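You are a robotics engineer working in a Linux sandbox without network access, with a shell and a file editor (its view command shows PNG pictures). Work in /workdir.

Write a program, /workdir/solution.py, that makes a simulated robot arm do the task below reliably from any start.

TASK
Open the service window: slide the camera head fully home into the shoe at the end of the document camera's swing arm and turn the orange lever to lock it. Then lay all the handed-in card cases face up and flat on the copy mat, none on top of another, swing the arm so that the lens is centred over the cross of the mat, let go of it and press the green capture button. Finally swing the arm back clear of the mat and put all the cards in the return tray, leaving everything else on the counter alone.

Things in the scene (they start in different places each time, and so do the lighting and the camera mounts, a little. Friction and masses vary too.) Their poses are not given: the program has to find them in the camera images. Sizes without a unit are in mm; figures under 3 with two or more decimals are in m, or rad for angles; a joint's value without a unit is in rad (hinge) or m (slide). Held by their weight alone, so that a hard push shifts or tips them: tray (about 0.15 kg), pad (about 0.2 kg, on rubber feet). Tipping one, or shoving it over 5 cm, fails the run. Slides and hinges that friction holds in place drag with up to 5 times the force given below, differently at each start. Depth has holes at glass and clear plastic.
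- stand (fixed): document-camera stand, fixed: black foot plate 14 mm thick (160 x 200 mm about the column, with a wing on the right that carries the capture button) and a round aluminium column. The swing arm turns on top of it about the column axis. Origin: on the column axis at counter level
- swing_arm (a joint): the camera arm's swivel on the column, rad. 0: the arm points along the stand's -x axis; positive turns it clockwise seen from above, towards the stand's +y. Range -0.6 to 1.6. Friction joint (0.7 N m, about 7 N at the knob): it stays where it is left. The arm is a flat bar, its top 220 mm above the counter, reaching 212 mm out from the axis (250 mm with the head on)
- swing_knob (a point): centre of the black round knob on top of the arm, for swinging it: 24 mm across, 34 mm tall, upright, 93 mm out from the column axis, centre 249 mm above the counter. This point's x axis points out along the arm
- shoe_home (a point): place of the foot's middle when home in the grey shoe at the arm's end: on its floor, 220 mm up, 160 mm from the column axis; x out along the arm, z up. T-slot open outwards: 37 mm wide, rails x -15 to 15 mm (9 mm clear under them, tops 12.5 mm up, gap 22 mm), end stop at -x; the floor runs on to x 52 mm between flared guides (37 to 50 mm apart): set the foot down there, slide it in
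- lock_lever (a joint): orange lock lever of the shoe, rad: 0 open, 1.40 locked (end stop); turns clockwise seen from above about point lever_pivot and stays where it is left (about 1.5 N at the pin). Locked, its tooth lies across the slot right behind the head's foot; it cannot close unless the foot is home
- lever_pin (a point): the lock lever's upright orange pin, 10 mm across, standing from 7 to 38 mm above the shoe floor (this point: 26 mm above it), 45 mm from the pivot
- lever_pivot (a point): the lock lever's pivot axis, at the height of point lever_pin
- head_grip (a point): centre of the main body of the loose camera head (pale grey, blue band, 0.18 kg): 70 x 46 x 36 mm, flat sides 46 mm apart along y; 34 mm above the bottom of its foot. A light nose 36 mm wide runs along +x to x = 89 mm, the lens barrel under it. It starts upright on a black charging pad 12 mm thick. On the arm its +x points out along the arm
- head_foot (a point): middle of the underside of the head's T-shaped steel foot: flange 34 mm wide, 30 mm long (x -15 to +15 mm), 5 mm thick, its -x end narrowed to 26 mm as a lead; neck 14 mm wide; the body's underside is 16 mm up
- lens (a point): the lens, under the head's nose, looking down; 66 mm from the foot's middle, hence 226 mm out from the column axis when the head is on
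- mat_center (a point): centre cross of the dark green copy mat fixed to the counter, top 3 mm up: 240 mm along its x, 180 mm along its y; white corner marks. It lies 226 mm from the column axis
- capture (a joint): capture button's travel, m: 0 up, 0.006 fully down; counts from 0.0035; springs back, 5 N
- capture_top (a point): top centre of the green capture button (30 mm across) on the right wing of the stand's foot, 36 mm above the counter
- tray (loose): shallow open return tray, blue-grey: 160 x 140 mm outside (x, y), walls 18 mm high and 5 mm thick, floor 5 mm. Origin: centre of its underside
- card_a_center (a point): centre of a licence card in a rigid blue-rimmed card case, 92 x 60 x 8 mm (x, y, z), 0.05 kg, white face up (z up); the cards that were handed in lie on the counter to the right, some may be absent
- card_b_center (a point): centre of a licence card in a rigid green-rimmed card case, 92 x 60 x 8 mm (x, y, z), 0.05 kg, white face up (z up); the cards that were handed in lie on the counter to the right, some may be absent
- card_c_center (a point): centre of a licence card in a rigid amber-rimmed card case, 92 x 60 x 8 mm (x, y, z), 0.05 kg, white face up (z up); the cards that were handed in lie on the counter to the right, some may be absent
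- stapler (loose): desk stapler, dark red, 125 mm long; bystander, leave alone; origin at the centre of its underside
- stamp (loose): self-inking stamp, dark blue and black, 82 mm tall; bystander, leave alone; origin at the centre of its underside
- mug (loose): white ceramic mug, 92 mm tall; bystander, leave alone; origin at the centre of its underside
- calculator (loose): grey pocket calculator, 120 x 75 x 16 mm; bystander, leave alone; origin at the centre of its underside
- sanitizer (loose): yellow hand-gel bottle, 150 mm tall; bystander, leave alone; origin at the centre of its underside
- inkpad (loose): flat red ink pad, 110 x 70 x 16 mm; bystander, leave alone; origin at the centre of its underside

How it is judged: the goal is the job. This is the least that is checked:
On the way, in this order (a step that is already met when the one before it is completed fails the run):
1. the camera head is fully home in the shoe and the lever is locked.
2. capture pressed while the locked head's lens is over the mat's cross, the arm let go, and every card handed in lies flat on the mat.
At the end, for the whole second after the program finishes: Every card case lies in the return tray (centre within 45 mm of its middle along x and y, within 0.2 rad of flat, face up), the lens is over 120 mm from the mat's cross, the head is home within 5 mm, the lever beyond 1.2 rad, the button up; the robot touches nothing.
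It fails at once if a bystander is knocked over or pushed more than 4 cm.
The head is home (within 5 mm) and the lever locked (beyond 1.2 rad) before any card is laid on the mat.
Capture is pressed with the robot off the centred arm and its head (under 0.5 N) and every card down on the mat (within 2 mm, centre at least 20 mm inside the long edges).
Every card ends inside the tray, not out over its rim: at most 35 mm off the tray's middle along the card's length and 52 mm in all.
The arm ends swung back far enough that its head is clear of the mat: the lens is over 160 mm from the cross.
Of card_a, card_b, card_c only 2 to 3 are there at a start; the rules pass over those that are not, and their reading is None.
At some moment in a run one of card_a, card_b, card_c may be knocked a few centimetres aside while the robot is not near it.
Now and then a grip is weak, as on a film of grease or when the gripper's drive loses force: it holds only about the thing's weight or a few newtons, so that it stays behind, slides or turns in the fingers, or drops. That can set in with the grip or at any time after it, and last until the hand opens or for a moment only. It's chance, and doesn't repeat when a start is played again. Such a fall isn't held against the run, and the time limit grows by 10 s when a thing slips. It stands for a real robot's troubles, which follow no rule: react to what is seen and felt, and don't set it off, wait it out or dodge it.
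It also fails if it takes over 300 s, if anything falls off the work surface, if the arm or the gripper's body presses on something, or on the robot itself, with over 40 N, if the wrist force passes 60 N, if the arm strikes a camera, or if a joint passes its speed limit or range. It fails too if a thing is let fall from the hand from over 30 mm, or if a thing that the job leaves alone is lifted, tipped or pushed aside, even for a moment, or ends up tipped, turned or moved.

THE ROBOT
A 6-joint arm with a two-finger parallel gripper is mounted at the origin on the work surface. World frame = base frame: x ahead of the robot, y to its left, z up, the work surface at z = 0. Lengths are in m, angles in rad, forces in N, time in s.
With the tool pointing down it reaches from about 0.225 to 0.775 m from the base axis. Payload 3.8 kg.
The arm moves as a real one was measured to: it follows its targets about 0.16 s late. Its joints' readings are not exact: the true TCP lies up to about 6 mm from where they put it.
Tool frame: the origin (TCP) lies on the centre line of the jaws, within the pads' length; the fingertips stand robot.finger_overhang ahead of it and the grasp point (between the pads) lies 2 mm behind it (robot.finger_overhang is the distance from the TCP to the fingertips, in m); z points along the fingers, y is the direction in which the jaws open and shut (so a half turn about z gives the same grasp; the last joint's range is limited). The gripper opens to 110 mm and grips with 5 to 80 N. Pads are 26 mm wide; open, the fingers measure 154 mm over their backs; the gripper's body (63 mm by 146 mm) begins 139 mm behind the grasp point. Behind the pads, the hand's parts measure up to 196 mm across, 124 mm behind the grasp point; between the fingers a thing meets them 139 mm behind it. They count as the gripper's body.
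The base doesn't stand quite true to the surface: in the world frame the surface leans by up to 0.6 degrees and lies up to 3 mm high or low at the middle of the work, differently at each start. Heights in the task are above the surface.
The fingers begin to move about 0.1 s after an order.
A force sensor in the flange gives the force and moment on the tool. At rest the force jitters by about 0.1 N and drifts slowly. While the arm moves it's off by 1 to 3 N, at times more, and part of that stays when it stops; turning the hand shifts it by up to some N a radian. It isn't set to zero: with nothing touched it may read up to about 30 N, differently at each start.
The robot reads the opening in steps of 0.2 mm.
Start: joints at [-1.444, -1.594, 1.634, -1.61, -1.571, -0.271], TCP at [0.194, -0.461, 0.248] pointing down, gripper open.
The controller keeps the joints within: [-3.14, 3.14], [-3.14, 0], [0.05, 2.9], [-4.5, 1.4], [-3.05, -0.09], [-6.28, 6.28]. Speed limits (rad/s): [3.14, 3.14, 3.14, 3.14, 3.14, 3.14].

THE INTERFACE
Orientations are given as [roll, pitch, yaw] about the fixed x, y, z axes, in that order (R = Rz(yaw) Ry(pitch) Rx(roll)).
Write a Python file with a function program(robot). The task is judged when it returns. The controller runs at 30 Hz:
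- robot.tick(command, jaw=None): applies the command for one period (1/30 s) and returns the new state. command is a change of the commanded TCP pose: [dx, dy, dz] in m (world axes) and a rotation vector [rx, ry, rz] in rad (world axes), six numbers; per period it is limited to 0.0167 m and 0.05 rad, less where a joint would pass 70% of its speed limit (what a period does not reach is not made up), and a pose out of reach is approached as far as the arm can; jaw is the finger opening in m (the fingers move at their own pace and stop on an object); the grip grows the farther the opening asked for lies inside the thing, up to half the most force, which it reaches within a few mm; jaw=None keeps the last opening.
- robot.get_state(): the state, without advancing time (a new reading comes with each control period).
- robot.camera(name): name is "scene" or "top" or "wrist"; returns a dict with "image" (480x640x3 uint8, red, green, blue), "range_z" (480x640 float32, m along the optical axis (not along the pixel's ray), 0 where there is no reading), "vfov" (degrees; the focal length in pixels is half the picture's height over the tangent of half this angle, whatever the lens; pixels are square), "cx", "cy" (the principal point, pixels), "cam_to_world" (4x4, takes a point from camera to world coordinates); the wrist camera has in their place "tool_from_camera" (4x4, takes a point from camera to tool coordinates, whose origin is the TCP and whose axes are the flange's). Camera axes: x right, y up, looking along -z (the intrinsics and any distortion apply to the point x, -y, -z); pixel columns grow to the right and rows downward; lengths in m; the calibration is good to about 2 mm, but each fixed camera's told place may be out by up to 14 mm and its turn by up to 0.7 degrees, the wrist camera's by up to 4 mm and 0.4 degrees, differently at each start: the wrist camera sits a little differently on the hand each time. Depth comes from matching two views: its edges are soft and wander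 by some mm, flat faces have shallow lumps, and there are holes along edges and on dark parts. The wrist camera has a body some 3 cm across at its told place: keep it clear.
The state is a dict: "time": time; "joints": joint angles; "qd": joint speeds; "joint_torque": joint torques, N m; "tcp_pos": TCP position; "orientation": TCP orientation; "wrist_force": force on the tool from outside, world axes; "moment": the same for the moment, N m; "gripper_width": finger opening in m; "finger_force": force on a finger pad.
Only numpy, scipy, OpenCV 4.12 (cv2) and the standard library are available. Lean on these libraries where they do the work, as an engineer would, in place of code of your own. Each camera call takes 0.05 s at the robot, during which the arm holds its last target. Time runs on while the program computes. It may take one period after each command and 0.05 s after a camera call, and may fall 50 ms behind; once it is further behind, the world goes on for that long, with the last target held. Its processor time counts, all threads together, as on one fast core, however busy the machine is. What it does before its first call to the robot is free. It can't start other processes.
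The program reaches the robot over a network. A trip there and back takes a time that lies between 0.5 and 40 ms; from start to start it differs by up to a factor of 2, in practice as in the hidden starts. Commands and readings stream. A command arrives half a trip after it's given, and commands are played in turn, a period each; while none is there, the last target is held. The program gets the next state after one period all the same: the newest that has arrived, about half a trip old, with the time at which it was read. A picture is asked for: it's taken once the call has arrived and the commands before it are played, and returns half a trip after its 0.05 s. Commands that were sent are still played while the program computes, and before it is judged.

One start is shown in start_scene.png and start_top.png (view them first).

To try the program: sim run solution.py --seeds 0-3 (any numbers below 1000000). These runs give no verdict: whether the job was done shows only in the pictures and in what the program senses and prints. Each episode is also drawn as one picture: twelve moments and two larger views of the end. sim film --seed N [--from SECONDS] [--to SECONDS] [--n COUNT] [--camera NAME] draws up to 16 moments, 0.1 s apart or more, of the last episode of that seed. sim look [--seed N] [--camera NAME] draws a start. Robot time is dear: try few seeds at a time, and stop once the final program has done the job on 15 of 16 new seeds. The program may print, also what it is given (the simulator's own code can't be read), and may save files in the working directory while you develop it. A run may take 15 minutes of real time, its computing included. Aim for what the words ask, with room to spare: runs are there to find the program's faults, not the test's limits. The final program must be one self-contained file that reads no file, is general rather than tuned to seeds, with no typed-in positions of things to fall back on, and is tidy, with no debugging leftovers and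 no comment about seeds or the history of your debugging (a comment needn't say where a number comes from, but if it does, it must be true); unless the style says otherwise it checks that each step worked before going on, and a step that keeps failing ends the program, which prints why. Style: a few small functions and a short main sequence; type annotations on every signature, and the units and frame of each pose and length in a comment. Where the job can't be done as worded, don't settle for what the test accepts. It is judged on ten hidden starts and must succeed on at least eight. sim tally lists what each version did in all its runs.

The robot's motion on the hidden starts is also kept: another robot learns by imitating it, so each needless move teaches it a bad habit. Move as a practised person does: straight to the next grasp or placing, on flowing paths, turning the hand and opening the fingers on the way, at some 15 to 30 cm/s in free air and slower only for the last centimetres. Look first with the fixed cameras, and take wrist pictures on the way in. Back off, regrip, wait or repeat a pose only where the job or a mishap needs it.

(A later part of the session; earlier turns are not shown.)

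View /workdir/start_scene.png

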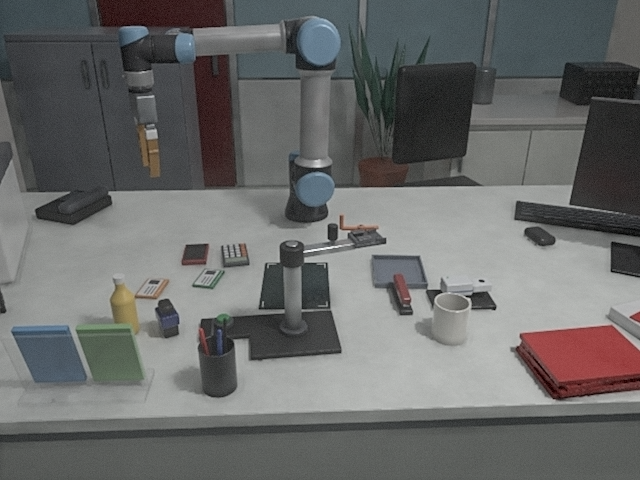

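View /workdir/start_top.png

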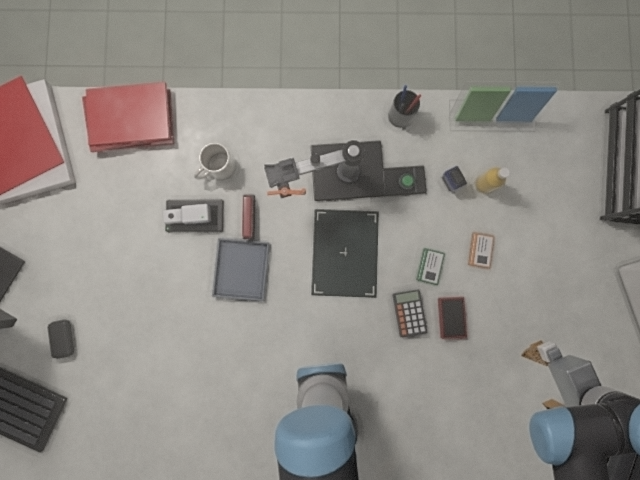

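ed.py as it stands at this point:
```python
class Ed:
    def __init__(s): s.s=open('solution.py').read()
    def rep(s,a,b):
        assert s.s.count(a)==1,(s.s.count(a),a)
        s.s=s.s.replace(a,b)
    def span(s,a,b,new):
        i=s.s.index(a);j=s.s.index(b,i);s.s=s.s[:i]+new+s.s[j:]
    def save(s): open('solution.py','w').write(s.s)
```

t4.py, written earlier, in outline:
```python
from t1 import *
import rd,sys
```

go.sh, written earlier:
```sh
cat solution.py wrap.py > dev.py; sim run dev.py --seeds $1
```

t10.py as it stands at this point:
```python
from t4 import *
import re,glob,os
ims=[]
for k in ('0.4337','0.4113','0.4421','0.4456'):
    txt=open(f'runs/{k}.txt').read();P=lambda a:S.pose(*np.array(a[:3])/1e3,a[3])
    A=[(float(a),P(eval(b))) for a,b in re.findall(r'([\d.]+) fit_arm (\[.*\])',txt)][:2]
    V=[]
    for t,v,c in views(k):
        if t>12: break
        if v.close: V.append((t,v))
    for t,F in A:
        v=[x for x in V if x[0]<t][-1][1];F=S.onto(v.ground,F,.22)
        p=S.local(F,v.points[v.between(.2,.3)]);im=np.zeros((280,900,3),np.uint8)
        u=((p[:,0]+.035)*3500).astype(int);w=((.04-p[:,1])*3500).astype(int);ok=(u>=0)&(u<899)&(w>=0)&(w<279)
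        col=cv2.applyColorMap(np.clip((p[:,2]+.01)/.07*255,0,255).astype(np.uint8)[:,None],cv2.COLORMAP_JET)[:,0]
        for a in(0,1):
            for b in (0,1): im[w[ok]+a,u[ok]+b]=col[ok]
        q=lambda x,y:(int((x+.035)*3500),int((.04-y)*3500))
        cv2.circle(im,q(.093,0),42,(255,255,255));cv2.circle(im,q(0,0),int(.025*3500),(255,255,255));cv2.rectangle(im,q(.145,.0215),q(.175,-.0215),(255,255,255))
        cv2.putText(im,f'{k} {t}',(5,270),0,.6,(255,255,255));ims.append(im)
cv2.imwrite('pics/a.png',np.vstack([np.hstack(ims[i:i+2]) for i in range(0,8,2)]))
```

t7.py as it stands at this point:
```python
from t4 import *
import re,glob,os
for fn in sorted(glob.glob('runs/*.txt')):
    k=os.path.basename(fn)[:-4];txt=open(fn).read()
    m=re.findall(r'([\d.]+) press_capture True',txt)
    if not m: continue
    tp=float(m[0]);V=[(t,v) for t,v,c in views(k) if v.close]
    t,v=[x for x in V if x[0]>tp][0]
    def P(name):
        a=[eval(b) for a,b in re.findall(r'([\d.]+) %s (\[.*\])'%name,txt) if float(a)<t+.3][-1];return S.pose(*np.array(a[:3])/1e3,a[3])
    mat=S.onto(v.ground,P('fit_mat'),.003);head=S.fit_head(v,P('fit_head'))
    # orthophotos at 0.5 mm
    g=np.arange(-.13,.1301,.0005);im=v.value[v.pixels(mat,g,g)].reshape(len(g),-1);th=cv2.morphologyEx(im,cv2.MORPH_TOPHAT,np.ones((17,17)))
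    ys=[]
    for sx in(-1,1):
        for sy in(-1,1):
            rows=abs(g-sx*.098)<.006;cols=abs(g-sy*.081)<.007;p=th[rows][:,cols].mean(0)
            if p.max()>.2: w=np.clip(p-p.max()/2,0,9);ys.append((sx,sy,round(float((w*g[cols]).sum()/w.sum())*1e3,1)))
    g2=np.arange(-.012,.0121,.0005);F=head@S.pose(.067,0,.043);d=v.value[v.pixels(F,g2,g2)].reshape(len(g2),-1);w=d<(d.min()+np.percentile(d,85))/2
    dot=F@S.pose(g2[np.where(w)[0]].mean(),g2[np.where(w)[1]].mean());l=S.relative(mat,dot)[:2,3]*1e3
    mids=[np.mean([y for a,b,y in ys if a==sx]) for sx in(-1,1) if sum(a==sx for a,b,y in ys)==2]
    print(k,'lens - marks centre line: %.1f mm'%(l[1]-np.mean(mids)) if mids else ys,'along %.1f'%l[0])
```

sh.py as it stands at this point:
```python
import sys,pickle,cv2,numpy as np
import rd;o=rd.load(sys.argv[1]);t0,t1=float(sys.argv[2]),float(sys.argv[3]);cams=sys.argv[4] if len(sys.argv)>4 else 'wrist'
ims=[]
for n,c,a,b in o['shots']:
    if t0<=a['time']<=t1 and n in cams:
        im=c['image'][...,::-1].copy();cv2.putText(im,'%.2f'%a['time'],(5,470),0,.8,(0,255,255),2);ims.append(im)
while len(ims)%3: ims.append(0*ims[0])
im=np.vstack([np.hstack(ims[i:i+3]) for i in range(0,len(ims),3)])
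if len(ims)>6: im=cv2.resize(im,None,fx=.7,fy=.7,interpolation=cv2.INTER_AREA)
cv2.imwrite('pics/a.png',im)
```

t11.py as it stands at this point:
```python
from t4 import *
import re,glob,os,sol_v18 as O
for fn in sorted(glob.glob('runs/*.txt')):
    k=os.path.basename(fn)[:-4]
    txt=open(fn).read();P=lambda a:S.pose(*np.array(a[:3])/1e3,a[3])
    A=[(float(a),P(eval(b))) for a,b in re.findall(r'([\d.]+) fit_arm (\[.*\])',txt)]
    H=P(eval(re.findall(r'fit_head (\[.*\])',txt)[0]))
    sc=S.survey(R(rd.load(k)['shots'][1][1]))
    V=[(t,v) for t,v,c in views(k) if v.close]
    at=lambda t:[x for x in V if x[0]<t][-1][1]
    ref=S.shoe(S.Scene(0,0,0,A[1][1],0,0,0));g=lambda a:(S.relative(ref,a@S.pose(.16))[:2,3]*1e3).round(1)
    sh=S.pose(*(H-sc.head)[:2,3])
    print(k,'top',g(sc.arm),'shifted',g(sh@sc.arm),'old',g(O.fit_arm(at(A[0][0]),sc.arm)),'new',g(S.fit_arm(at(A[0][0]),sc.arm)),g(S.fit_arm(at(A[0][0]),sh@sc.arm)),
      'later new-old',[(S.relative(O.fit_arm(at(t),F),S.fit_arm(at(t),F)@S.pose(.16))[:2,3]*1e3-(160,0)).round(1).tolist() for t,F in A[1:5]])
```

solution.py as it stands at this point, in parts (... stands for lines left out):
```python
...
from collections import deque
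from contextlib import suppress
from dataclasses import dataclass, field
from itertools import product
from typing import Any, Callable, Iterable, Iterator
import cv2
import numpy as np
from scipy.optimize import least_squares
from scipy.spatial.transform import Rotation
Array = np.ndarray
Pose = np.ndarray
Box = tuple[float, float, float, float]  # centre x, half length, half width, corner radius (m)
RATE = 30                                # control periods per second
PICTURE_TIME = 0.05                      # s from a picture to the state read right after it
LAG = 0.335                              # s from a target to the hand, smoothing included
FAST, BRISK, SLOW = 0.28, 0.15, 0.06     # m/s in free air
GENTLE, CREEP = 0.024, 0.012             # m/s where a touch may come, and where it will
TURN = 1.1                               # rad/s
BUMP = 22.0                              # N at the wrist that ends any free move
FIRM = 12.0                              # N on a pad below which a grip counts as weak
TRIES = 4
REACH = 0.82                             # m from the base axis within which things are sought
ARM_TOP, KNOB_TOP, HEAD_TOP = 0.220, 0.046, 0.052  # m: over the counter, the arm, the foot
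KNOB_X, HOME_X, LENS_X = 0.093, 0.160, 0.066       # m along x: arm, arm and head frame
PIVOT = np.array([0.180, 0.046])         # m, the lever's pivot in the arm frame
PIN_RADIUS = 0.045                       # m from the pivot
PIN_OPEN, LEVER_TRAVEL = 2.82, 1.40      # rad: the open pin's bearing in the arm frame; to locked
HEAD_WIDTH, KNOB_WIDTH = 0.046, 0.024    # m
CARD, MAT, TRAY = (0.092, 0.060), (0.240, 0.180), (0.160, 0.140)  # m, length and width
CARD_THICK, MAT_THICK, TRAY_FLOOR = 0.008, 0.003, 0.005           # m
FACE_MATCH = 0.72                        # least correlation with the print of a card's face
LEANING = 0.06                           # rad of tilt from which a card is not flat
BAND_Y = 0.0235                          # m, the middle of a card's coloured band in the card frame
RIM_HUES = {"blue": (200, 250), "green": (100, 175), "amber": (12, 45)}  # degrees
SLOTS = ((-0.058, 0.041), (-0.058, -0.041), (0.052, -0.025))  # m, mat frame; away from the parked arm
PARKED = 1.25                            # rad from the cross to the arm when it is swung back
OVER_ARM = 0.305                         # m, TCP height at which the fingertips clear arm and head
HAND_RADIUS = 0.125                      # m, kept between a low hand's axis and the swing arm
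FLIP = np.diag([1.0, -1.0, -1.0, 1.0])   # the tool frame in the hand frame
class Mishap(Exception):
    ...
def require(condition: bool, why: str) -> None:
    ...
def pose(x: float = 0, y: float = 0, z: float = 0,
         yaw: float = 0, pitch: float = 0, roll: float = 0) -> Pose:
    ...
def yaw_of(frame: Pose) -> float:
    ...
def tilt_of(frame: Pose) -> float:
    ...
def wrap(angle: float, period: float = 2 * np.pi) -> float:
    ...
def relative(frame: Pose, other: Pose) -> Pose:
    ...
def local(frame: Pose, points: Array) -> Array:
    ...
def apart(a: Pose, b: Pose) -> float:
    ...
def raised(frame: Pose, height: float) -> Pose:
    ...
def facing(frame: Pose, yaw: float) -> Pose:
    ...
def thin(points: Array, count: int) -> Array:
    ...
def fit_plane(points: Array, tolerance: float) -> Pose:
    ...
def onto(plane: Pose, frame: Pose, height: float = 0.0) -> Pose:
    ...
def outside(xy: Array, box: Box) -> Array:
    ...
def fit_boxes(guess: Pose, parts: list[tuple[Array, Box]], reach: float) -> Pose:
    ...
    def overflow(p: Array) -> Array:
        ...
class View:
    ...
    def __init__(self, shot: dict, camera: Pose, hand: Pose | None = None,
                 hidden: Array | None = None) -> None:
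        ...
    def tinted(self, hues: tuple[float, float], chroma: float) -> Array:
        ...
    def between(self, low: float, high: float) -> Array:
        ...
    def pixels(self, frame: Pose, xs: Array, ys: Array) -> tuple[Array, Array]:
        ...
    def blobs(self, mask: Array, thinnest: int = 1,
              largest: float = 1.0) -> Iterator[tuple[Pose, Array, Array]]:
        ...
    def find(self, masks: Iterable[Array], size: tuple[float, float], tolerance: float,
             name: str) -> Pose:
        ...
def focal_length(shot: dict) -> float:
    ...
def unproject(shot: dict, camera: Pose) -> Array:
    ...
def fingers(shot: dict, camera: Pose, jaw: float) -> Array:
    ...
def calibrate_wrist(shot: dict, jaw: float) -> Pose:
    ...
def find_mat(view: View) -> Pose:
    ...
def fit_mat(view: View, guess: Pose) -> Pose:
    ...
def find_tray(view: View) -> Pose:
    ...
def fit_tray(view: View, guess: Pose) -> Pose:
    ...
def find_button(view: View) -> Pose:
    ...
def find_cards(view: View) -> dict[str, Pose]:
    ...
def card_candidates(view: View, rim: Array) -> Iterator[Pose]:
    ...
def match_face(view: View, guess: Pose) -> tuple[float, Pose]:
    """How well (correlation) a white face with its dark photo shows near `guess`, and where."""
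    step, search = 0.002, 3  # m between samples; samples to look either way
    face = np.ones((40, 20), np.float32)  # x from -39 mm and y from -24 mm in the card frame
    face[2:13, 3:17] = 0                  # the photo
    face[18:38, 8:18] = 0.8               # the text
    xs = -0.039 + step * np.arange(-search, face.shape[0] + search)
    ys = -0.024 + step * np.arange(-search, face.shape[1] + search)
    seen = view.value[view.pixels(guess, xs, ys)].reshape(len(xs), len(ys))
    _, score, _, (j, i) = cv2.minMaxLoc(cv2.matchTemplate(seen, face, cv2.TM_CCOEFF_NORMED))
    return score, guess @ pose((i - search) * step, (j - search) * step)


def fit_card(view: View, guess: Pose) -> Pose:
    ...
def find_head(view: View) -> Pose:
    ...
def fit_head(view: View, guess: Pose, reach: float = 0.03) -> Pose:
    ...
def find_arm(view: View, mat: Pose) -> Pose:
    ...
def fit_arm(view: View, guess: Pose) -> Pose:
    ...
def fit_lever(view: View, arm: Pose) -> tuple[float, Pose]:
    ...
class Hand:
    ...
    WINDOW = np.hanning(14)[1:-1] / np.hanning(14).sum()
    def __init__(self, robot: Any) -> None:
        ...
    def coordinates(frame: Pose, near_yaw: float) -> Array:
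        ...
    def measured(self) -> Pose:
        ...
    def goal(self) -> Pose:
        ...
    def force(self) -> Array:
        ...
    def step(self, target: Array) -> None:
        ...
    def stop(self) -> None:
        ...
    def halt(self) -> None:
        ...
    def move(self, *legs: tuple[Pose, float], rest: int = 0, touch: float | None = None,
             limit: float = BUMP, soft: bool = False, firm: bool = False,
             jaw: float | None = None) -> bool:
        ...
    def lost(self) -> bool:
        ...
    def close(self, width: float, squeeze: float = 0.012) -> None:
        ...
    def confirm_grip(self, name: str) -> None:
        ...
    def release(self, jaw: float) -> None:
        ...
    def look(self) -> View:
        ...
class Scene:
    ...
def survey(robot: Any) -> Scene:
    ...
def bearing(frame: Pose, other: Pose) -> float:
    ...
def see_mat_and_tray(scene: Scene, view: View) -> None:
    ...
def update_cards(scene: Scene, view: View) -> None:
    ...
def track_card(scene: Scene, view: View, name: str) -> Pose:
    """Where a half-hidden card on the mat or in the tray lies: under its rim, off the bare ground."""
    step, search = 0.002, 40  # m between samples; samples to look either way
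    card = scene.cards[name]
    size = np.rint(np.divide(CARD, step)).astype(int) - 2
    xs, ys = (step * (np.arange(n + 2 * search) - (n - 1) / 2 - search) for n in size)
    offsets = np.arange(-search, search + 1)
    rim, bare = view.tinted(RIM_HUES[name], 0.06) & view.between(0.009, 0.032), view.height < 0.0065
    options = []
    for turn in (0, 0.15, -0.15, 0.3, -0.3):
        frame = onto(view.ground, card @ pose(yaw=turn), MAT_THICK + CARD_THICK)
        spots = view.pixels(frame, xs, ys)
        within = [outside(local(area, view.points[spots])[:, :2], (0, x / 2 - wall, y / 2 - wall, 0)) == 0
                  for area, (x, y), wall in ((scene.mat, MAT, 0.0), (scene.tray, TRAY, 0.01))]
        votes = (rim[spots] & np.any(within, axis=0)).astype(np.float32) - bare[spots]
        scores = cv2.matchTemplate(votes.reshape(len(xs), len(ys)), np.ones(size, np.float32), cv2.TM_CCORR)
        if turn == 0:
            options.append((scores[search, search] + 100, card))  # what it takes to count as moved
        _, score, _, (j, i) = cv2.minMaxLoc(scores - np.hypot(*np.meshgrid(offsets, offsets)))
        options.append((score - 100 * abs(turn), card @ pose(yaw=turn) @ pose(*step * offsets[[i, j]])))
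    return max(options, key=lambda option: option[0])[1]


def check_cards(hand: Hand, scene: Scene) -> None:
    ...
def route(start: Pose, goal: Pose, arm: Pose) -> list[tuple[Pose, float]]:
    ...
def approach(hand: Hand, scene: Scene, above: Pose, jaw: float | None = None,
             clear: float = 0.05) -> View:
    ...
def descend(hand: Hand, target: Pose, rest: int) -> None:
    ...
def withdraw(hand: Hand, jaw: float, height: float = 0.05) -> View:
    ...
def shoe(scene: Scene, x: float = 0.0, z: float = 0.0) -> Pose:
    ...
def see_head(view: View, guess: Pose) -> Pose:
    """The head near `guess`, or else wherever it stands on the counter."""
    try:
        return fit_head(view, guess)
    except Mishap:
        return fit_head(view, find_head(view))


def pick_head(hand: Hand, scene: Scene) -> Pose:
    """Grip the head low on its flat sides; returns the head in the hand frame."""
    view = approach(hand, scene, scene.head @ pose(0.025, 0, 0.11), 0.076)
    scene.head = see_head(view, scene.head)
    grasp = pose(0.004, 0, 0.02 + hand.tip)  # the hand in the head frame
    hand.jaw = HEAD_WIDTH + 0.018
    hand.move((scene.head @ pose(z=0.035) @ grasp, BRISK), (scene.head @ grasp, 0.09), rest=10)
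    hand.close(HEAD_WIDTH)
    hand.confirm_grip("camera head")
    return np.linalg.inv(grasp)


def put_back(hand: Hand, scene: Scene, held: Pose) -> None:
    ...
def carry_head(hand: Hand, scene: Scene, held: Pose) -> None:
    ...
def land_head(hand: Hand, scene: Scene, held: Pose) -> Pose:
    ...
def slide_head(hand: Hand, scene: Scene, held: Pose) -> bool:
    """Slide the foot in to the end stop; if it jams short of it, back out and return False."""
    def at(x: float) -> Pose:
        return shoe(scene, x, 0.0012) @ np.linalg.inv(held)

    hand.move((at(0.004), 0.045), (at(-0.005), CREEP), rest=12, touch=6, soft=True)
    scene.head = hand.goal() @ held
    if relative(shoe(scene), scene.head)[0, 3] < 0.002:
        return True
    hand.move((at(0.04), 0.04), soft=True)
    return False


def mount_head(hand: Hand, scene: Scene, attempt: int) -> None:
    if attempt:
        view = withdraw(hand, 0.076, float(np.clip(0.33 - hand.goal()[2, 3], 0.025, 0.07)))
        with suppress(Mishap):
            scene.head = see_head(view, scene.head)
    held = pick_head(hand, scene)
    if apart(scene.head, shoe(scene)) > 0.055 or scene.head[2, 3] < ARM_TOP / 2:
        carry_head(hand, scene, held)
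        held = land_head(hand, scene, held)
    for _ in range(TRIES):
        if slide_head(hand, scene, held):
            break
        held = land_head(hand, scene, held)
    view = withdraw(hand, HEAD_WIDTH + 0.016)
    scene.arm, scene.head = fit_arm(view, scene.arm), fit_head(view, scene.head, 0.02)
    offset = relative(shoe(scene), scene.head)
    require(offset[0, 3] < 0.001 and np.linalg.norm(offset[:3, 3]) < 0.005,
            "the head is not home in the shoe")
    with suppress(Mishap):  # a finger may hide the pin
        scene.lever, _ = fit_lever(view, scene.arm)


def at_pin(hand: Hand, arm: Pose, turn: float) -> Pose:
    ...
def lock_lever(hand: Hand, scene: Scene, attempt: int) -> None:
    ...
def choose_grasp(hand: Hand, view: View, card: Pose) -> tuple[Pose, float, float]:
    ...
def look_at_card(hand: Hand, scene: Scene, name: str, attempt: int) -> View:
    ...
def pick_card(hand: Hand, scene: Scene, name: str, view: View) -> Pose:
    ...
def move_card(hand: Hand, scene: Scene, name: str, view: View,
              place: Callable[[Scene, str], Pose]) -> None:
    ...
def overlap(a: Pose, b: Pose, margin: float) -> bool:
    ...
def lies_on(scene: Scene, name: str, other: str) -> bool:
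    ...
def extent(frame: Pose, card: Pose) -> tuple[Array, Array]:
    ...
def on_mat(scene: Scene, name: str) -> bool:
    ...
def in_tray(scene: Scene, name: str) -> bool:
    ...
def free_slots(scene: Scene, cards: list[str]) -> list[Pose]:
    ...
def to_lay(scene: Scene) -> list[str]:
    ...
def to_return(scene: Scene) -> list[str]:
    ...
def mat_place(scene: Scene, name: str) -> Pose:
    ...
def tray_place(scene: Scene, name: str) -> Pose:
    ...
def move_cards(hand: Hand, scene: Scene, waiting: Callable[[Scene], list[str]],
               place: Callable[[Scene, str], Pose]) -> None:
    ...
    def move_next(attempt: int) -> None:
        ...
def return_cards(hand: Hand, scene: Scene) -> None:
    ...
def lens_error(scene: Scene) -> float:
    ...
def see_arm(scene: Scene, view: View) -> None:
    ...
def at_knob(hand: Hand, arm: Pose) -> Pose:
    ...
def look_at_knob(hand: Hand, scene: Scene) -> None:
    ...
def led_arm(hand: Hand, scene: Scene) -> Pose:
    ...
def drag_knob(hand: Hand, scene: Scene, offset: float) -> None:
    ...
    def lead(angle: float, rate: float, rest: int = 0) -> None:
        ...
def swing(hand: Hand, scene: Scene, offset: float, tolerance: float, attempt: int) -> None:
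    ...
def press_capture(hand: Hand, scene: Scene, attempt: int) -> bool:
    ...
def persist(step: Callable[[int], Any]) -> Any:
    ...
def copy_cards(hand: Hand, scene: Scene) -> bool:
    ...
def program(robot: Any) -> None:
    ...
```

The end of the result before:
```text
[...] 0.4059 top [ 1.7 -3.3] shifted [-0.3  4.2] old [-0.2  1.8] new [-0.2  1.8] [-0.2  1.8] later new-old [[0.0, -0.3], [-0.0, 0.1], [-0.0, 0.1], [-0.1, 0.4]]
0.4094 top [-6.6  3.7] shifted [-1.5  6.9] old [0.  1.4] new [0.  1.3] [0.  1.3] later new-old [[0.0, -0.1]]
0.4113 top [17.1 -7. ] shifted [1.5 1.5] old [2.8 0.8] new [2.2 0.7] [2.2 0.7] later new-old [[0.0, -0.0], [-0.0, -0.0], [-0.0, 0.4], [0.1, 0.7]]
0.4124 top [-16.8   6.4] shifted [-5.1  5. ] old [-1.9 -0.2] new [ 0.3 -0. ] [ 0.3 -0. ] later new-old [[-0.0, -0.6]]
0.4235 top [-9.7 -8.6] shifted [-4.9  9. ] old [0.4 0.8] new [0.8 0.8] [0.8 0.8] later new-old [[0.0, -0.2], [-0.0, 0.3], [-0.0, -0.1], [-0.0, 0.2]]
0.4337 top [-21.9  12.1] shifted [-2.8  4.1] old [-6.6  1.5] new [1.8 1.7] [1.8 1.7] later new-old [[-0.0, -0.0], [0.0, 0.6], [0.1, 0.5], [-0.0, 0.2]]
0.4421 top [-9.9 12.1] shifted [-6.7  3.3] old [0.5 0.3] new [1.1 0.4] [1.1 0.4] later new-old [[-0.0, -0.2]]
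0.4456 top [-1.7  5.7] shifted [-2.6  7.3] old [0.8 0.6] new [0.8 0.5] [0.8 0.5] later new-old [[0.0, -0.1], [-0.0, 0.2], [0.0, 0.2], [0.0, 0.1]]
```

```bash
cd /workdir && python3 - <<'E'
from ed import Ed
e=Ed()
e.rep('''def pick_head(hand: Hand, scene: Scene) -> Pose:''','''def pick_head(hand: Hand, scene: Scene, attempt: int) -> Pose:''')
e.rep('''    scene.head = see_head(view, scene.head)
    grasp =''','''    rough, scene.head = scene.head, see_head(view, scene.head)
    if not attempt:  # the top camera is out by about as much at the arm
        scene.arm = pose(*(scene.head - rough)[:2, 3]) @ scene.arm
    grasp =''')
e.rep("held = pick_head(hand, scene)","held = pick_head(hand, scene, attempt)")
e.rep("[0, 3] < 0.002:\n        return True","[0, 3] < 0.005:\n        return True")
e.rep("require(offset[0, 3] < 0.001 and","require(offset[0, 3] < 0.002 and")
e.save()
E
sh go.sh 103-106
```

```text
seed 103: ran (61.3 s, 0.6 s of it while the program computed)
  peaks (forces smoothed over 0.04 s; joint_speed as a share of its limit): {'wrist_N': 18.13, 'joint_speed': 0.42}
  printed:
    Done: the cards are copied and in the tray.
    KEY 0.4113 ['[-0.7, 0.5, 0.2, 0.001, 0.004]', '1.38', 'lens off 0.6 mm', 'lens off 0.4 mm'] [] ["21.52('amber',", "28.81('green',", "51.60('green',", "58.43('amber',"]
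seed 104: ran (60.94 s, 0.82 s of it while the program computed)
  peaks (forces smoothed over 0.04 s; joint_speed as a share of its limit): {'wrist_N': 21.39, 'joint_speed': 0.39}
  printed:
    Done: the cards are copied and in the tray.
    KEY 0.4365 ['[-2.5, 0.8, -0.1, -0.009, 0.004]', '1.38', 'lens off 0.4 mm', 'lens off 3.3 mm'] [] ["22.11('blue',", "29.38('green',", "51.83('blue',", "58.12('green',"]
seed 105: ran (72.35 s, 0.69 s of it while the program computed)
  peaks (forces smoothed over 0.04 s; joint_speed as a share of its limit): {'wrist_N': 19.62, 'joint_speed': 0.4}
  printed:
    Done: the cards are copied and in the tray.
    KEY 0.4146 ['[-2.1, 1.8, -0.1, 0.016, 0.004]', '1.4', 'lens off 0.5 mm', 'lens off -0.6 mm'] [] ["22.09('amber',", "28.23('blue',", "35.27('green',", "57.62('green',", "63.35('amber',", "69.49('blue',"]
seed 106: ran (60.15 s, 0.42 s of it while the program computed)
  peaks (forces smoothed over 0.04 s; joint_speed as a share of its limit): {'wrist_N': 20.87, 'joint_speed': 0.42}
  printed:
    Trying again: the green card does not lie face up where it was expected
    Done: the cards are copied and in the tray.
    KEY 0.3965 ['[-2.4, 1.5, -0.0, -0.007, 0.009]', '1.4', 'lens off 1.7 mm', 'lens off -1.5 mm'] [' 51.88 look_at_card MISHAP the green card does not lie face up where i'] ["21.13('amber',", "27.97('green',", "49.81('amber',", "57.33('green',"]
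seed 103 drawn, picture: /workdir/pics/film_56_103.png
seed 104 drawn, picture: /workdir/pics/film_56_104.png
seed 105 drawn, picture: /workdir/pics/film_56_105.png
seed 106 drawn, picture: /workdir/pics/film_56_106.png
4 run
```

```bash
cd /workdir && cat > ends.py <<'E'
import sys,cv2,numpy as np,pickle,rd,re
# per run: the picture above the knob before the swing, the one after it, and the two end views
rows=[]
for k,f in zip(sys.argv[1::2],sys.argv[2::2]):
    o=rd.load(k);txt=open(f'runs/{k}.txt').read();tp=float(re.findall(r'([\d.]+) press_capture True',txt)[0])
    W=[(a['time'],c['image'][...,::-1]) for n,c,a,b in o['shots'] if n=='wrist']
    after=[w for w in W if w[0]>tp]
    im=cv2.imread(f'pics/{f}.png')[675:]
    rows.append(np.hstack([cv2.resize(after[0][1],(480,360)),cv2.resize(after[1][1],(480,360)),cv2.resize(im,(960,360))]))
cv2.imwrite('pics/a.png',np.vstack(rows))
E
python3 ends.py 0.4113 film_56_103 0.4365 film_56_104 0.4146 film_56_105 0.3965 film_56_106; awk '$1>46' runs/0.3965.txt | cut -c1-180
```

View /workdir/pics/a.png

```text
 46.66 find_cards ('top', {})
 48.57 track_card ('green', [494.7, -44.2, 13.6, -0.098, 0.01])
 49.81 find_cards ('top', {'green': [499.0, -50.6, 7.4, -0.1, 0.001]})
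 49.81 move_card ('amber', [422.9, 263.6, 16.9, -0.187, 0.009])
 51.75 find_cards ('wrist', {})
 51.88 find_cards ('top', {'amber': [426.9, 265.9, 7.7, -0.171, 0.0]})
 51.88 look_at_card MISHAP the green card does not lie face up where it was expected
 52.52 find_cards ('wrist', {'green': [500.4, -53.0, 12.4, -0.099, 0.011]})
 52.52 look_at_card green
 52.52 choose_grasp ([0.0, 0.0, 10.4, -0.0, 0.0], (0.06, 0.076))
 53.88 find_cards ('top', {'amber': [426.5, 265.8, 7.5, -0.189, 0.001]})
 56.02 track_card ('amber', [422.9, 263.6, 16.9, -0.187, 0.009])
 57.33 find_cards ('top', {})
 57.33 move_card ('green', [422.9, 263.6, 25.0, -0.187, 0.01])
 58.28 find_cards ('wrist', {})
```

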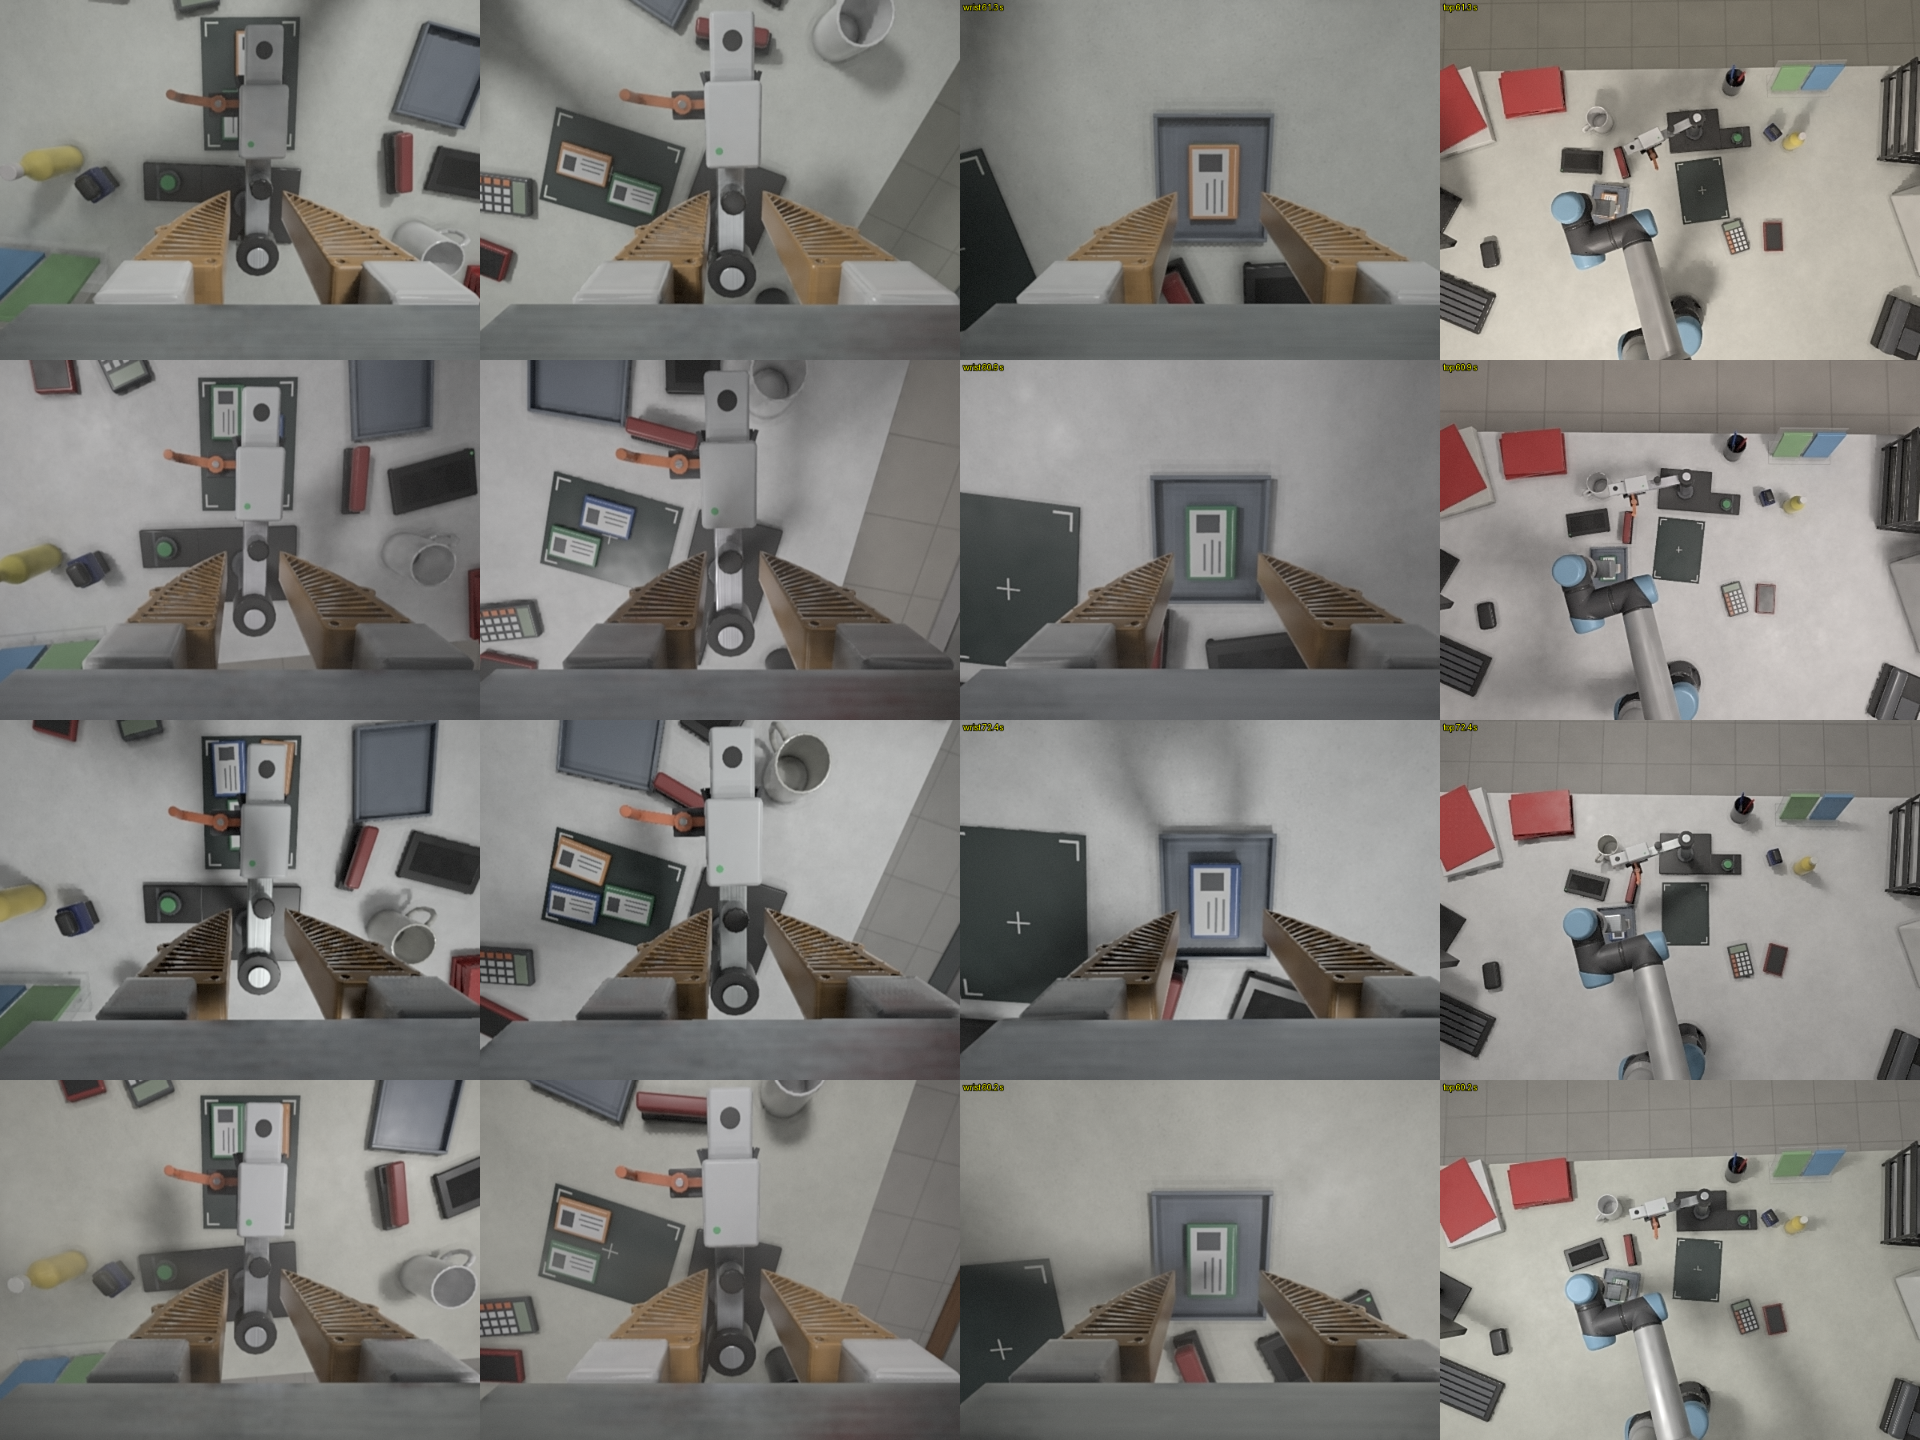

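```bash
cd /workdir && cat > t12.py <<'E'
from t4 import *
ims=[]
for t,v,c in views('0.3965'):
    if v.close and (51<t<53 or t>58):
        rim=v.between(.005,.05)&v.tinted(S.RIM_HUES['green'],.04);print(t)
        for ch in np.geomspace(.3,.045,8):
            out=[]
            for p,(l,w),_ in v.blobs(rim&(v.chroma>ch),7,.13):
                inward=S.BAND_Y if w<.024 else (.062-w)/2
                out.append((round(l*1e3),round(w*1e3),[round(S.match_face(v,p@S.pose(yaw=a)@S.pose(y=-inward))[0],2) for a in (0,np.pi)]))
            print('  ',round(ch,3),out)
        for cand in S.card_candidates(v,rim):
            try: S.fit_card(v,cand);print('ok')
            except S.Mishap as m: print(m)
        ims.append(np.vstack([c['image'][...,::-1],cv2.cvtColor((np.where(rim,v.chroma,0)*1000).clip(0,255).astype(np.uint8),8)]))
cv2.imwrite('pics/a.png',np.hstack(ims))
E
python3 t12.py
```

View /workdir/pics/a.png

```text
51.675
   0.3 []
   0.229 []
   0.174 []
   0.133 [(64, 10, [0.3, 0.46])]
   0.101 [(91, 14, [0.67, 0.44])]
   0.077 [(94, 61, [0.69, 0.23])]
   0.059 [(7, 6, [0.3, 0.32]), (95, 63, [0.68, 0.34])]
   0.045 [(8, 6, [0.3, 0.32]), (96, 64, [0.68, 0.35]), (58, 21, [0.15, 0.23])]
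52.4417
   0.3 []
   0.229 []
   0.174 []
   0.133 [(88, 10, [0.86, 0.42])]
   0.101 [(92, 13, [0.86, 0.42])]
   0.077 [(95, 34, [0.85, 0.26]), (16, 6, [0.57, 0.27])]
   0.059 [(98, 33, [0.68, 0.29]), (18, 14, [0.56, 0.28]), (9, 8, [0.05, 0.08])]
   0.045 [(14, 8, [0.25, 0.17]), (98, 33, [0.68, 0.29]), (19, 18, [0.51, 0.31]), (59, 22, [0.14, 0.23])]
ok
ok
ok
58.2
   0.3 []
   0.229 []
   0.174 []
   0.133 [(17, 9, [0.5, 0.32]), (5, 5, [0.14, 0.2])]
   0.101 [(91, 13, [0.61, 0.33])]
   0.077 [(9, 7, [0.33, 0.11]), (97, 28, [0.52, 0.2]), (11, 5, [0.5, 0.11])]
   0.059 [(8, 7, [0.31, -0.07]), (95, 63, [0.61, 0.37])]
   0.045 [(9, 8, [-0.41, 0.29]), (95, 64, [0.61, 0.39])]
```

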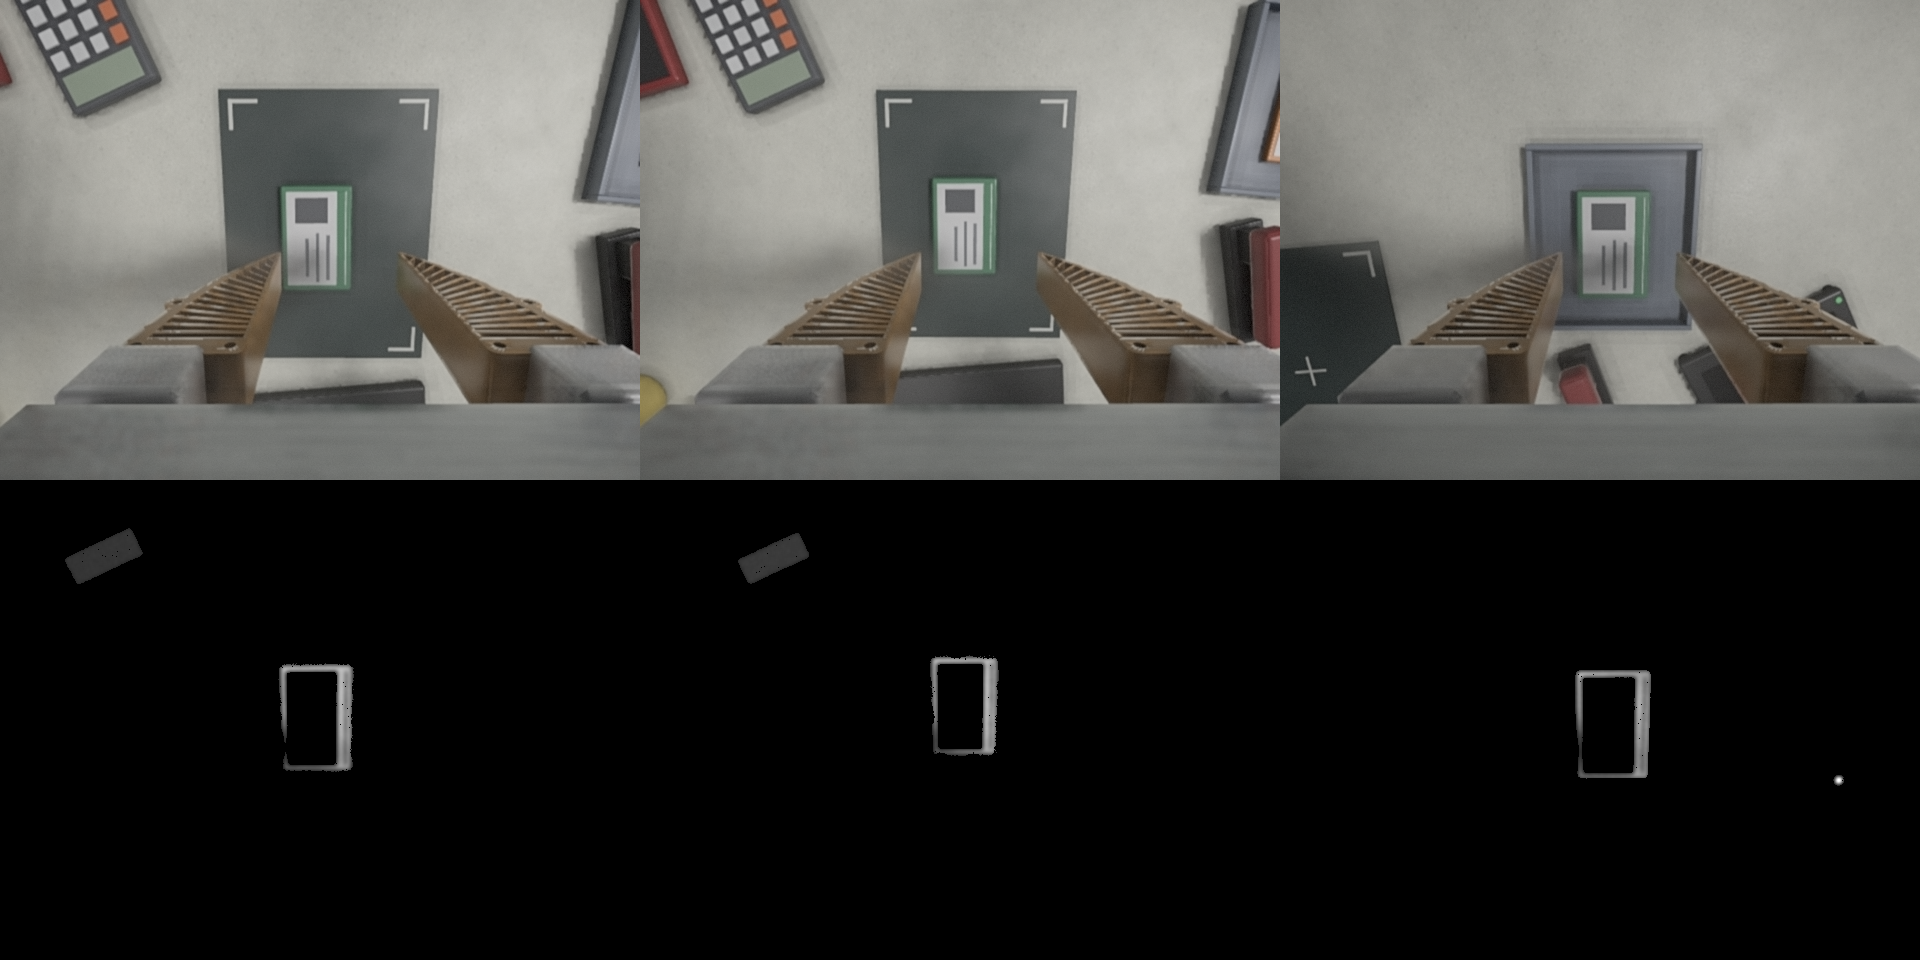

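```bash
cd /workdir && cat > t13.py <<'E'
from t4 import *
import glob,os,pickle
from itertools import product
face=np.ones((40,20),np.float32);face[2:13,3:17]=0;face[18:38,8:18]=.8
xs=-.039+.002*np.arange(-3,43);ys=-.024+.002*np.arange(-3,23)
rows=[]
for fn in sorted(glob.glob('runs/*.txt')):
  k=os.path.basename(fn)[:-4]
  for t,v,c in views(k):
    if not v.close: continue
    for name,hues in S.RIM_HUES.items():
      rim=v.between(.005,.05)&v.tinted(hues,.04)
      for ch in np.geomspace(.3,.045,8):
        for p,(l,w),_ in v.blobs(rim&(v.chroma>ch),7,.13):
          if abs(l-.09)<.01 and w<.068:
            for a in (0,np.pi):
              g=p@S.pose(yaw=a)@S.pose(y=-(S.BAND_Y if w<.024 else (.062-w)/2))
              s,card=S.match_face(v,g)
              if rim[v.pixels(card,np.linspace(-.035,.035,8),np.array([S.BAND_Y]))].mean()<=.6: continue
              try: S.fit_card(v,card);ok=True
              except S.Mishap: ok=False
              rows.append((k,round(t,1),name,s,ok,v.value[v.pixels(g,xs,ys)].reshape(46,26)))
pickle.dump(rows,open('faces.pk','wb'))
E
python3 t13.py; cat > t14.py <<'E'
import pickle,cv2,numpy as np
rows=pickle.load(open('faces.pk','rb'))
face=np.ones((40,20),np.float32);face[2:13,3:17]=0;face[18:38,8:18]=.8
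def sc(s): return cv2.matchTemplate(s/(cv2.morphologyEx(s,cv2.MORPH_CLOSE,np.ones((15,1)))+1e-3),face,cv2.TM_CCOEFF_NORMED).max()
best={}
for k,t,n,s,ok,seen in rows:
    if ok: b=best.setdefault((k,t,n),[0,0,seen]); 
    if ok and s>b[0]: b[0]=s;b[2]=seen
    if ok: b[1]=max(b[1],sc(seen))
print(len(best),np.percentile([b[:2] for b in best.values()],[0,1,3,10,50],axis=0).T)
L=sorted(best.items(),key=lambda x:min(x[1][:2]))[:14]
for a,b in L: print(a,np.round(b[:2],2))
bad=sorted([(sc(r[5]),r) for r in rows if not r[4]],key=lambda x:-x[0])
print([(round(a,2),round(r[3],2)) for a,r in bad[::max(1,len(bad)//14)]][:14])
im=np.vstack([np.hstack([b[2] for a,b in L]),np.hstack([r[5] for a,r in bad[::max(1,len(bad)//14)][:14]])])
cv2.imwrite('pics/a.png',cv2.resize((im*200).clip(0,255),None,fx=4,fy=4))
E
python3 t14.py
```

View /workdir/pics/a.png

```text
182 [[0.         0.         0.14299839 0.68116093 0.89535135]
 [0.         0.         0.03206313 0.83716596 0.94410661]]
('0.3965', 45.5, 'blue') [0.   0.08]
('0.4124', 14.3, 'blue') [0 0]
('0.4337', 36.0, 'green') [0.07 0.  ]
('0.4456', 41.1, 'green') [0 0]
('0.4456', 46.2, 'green') [0.04 0.  ]
('0.4456', 58.1, 'blue') [0 0]
('0.4124', 7.5, 'blue') [0.23 0.01]
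('0.4235', 37.7, 'blue') [0.25 0.06]
('0.4456', 46.2, 'amber') [0.27 0.06]
('0.4365', 31.6, 'amber') [0.24 0.27]
('0.4146', 42.3, 'green') [0.33 0.5 ]
('0.4059', 15.1, 'green') [0.36 0.64]
('0.4059', 55.8, 'blue') [0.4  0.63]
('0.4059', 61.1, 'blue') [0.42 0.81]
[(np.float32(0.85), 0.69), (np.float32(0.53), 0.51), (np.float32(0.35), -0.13), (np.float32(0.21), 0.38), (np.float32(0.16), 0.23), (np.float32(0.13), 0.06), (np.float32(0.11), 0.33), (np.float32(0.08), 0.44), (np.float32(0.06), 0.29), (np.float32(0.04), -0.05), (np.float32(0.02), 0.2), (np.float32(-0.02), -0.12), (np.float32(-0.07), 0.13), (np.float32(-0.13), -0.1)]
[ WARN:0@0.438] global loadsave.cpp:1063 imwrite_ Unsupported depth image for selected encoder is fallbacked to CV_8U.
```

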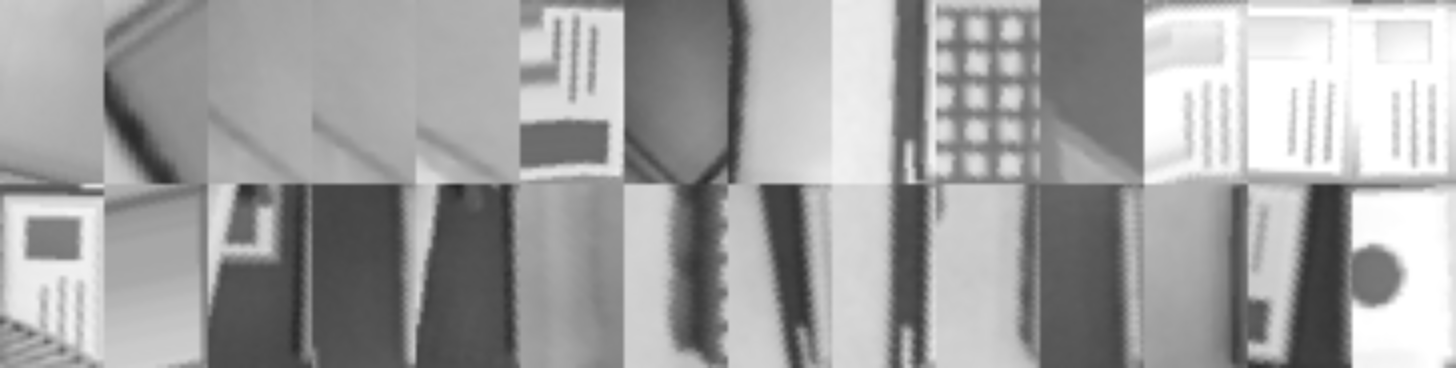

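```bash
cd /workdir && cat > t15.py <<'E'
from t4 import *
import glob,os,pickle
from itertools import product
face=np.ones((40,20),np.float32);face[2:13,3:17]=0;face[18:38,8:18]=.8
xs=-.039+.002*np.arange(-3,43);ys=-.024+.002*np.arange(-3,23)
def sc(s): return cv2.matchTemplate(s/(cv2.morphologyEx(s,cv2.MORPH_CLOSE,np.ones((15,1)))+1e-3),face,cv2.TM_CCOEFF_NORMED).max()
best={}
for fn in sorted(glob.glob('runs/*.txt')):
  k=os.path.basename(fn)[:-4]
  for t,v,c in views(k):
    if v.close: continue
    for name,hues in S.RIM_HUES.items():
      rim=v.between(-.008,.04)&v.tinted(hues,.04);tint=np.where(rim,v.chroma,0)
      for im,ch in product([tint,tint*(v.value>.52)],np.geomspace(.3,.045,8)):
        for p,(l,w),_ in v.blobs(im>ch,3,.13):
          if abs(l-.09)<.01 and w<.068:
            for a in (0,np.pi):
              g=p@S.pose(yaw=a)@S.pose(y=-(S.BAND_Y if w<.024 else (.062-w)/2))
              s,card=S.match_face(v,g)
              if rim[v.pixels(card,np.linspace(-.035,.035,8),np.array([S.BAND_Y]))].mean()<=.6: continue
              seen=v.value[v.pixels(g,xs,ys)].reshape(46,26);key=(k,round(t,1),name,*np.round(g[:2,3]/.04))
              b=best.setdefault(key,[0,0,seen]);n=sc(seen)
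              if n>b[1]: b[1]=n;b[2]=seen
              b[0]=max(b[0],s)
L=sorted(best.items(),key=lambda x:-x[1][1]);print(len(L),sum(b[0]>.72 for a,b in L),sum(b[1]>.72 for a,b in L),sum(b[1]>.6 for a,b in L))
L=[x for x in L if .45<x[1][1]<.8 or (x[1][0]>.72 and x[1][1]<.8)][:90];ims=[]
for a,b in L:
    im=cv2.resize((b[2]*190).clip(0,255).astype(np.uint8),None,fx=4,fy=4);im=np.vstack([im,np.zeros((18,104),np.uint8)]);cv2.putText(im,'%.2f %.2f'%tuple(b[:2]),(2,198),0,.5,255);ims.append(im)
while len(ims)%15: ims.append(0*ims[0])
cv2.imwrite('pics/a.png',np.vstack([np.hstack(ims[i:i+15]) for i in range(0,len(ims),15)]))
E
python3 t15.py
```

View /workdir/pics/a.png

```text
825 166 170 183
```

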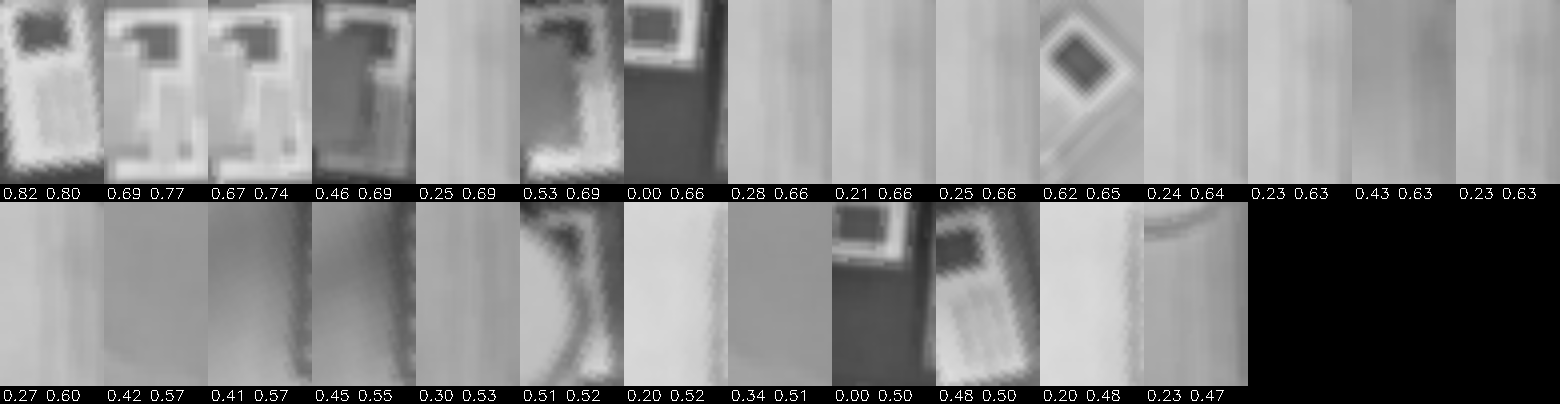

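```bash
cd /workdir && python3 - <<'E'
from ed import Ed
e=Ed()
e.rep('''.reshape(len(xs), len(ys))
    _, score''','''.reshape(len(xs), len(ys))
    if view.close:  # even out the fingers' shadows and glare
        seen /= cv2.morphologyEx(seen, cv2.MORPH_CLOSE, np.ones((15, 1))) + 1e-3
    _, score''')
e.save()
E
cat > t16.py <<'E'
from t4 import *
import glob,os,sol_v18 as O
n=0
for fn in sorted(glob.glob('runs/*.txt')):
  k=os.path.basename(fn)[:-4]
  for t,v,c in views(k):
    if v.close:
      a,b=O.find_cards(v),S.find_cards(v);n+=len(b)
      for name in set(a)|set(b):
        if name not in a or name not in b or S.apart(a[name],b[name])>.002: print(k,round(t,1),name,name in a and f(a[name]),name in b and f(b[name]))
print(n)
E
python3 t16.py
```

```text
0.3965 51.7 green False [500.3, -52.1, 12.7, -0.094, 0.01]
0.3965 58.2 green False [423.7, 263.5, 24.7, -0.183, 0.012]
0.4059 43.6 amber [530.5, -13.4, 13.9, -0.128, 0.014] [533.1, -13.6, 14.0, -0.125, 0.015]
0.4059 55.8 green False [423.1, 68.3, 13.6, -0.129, 0.007]
0.4059 61.1 blue False [413.0, -10.2, 13.7, -0.158, 0.01]
0.4113 98.7 amber False [421.8, -71.6, 8.5, 0.035, 0.027]
0.4146 42.3 blue False [420.2, -33.5, 16.7, 0.099, 0.005]
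0.4235 28.4 green False [430.0, -56.8, 13.1, 0.194, 0.007]
0.4337 27.4 amber False [428.9, 13.4, 12.9, 0.043, 0.002]
0.4365 27.9 blue False [437.0, 60.3, 13.8, -0.08, 0.014]
0.4456 26.0 amber False [434.9, -19.9, 14.2, 0.047, 0.003]
169
```

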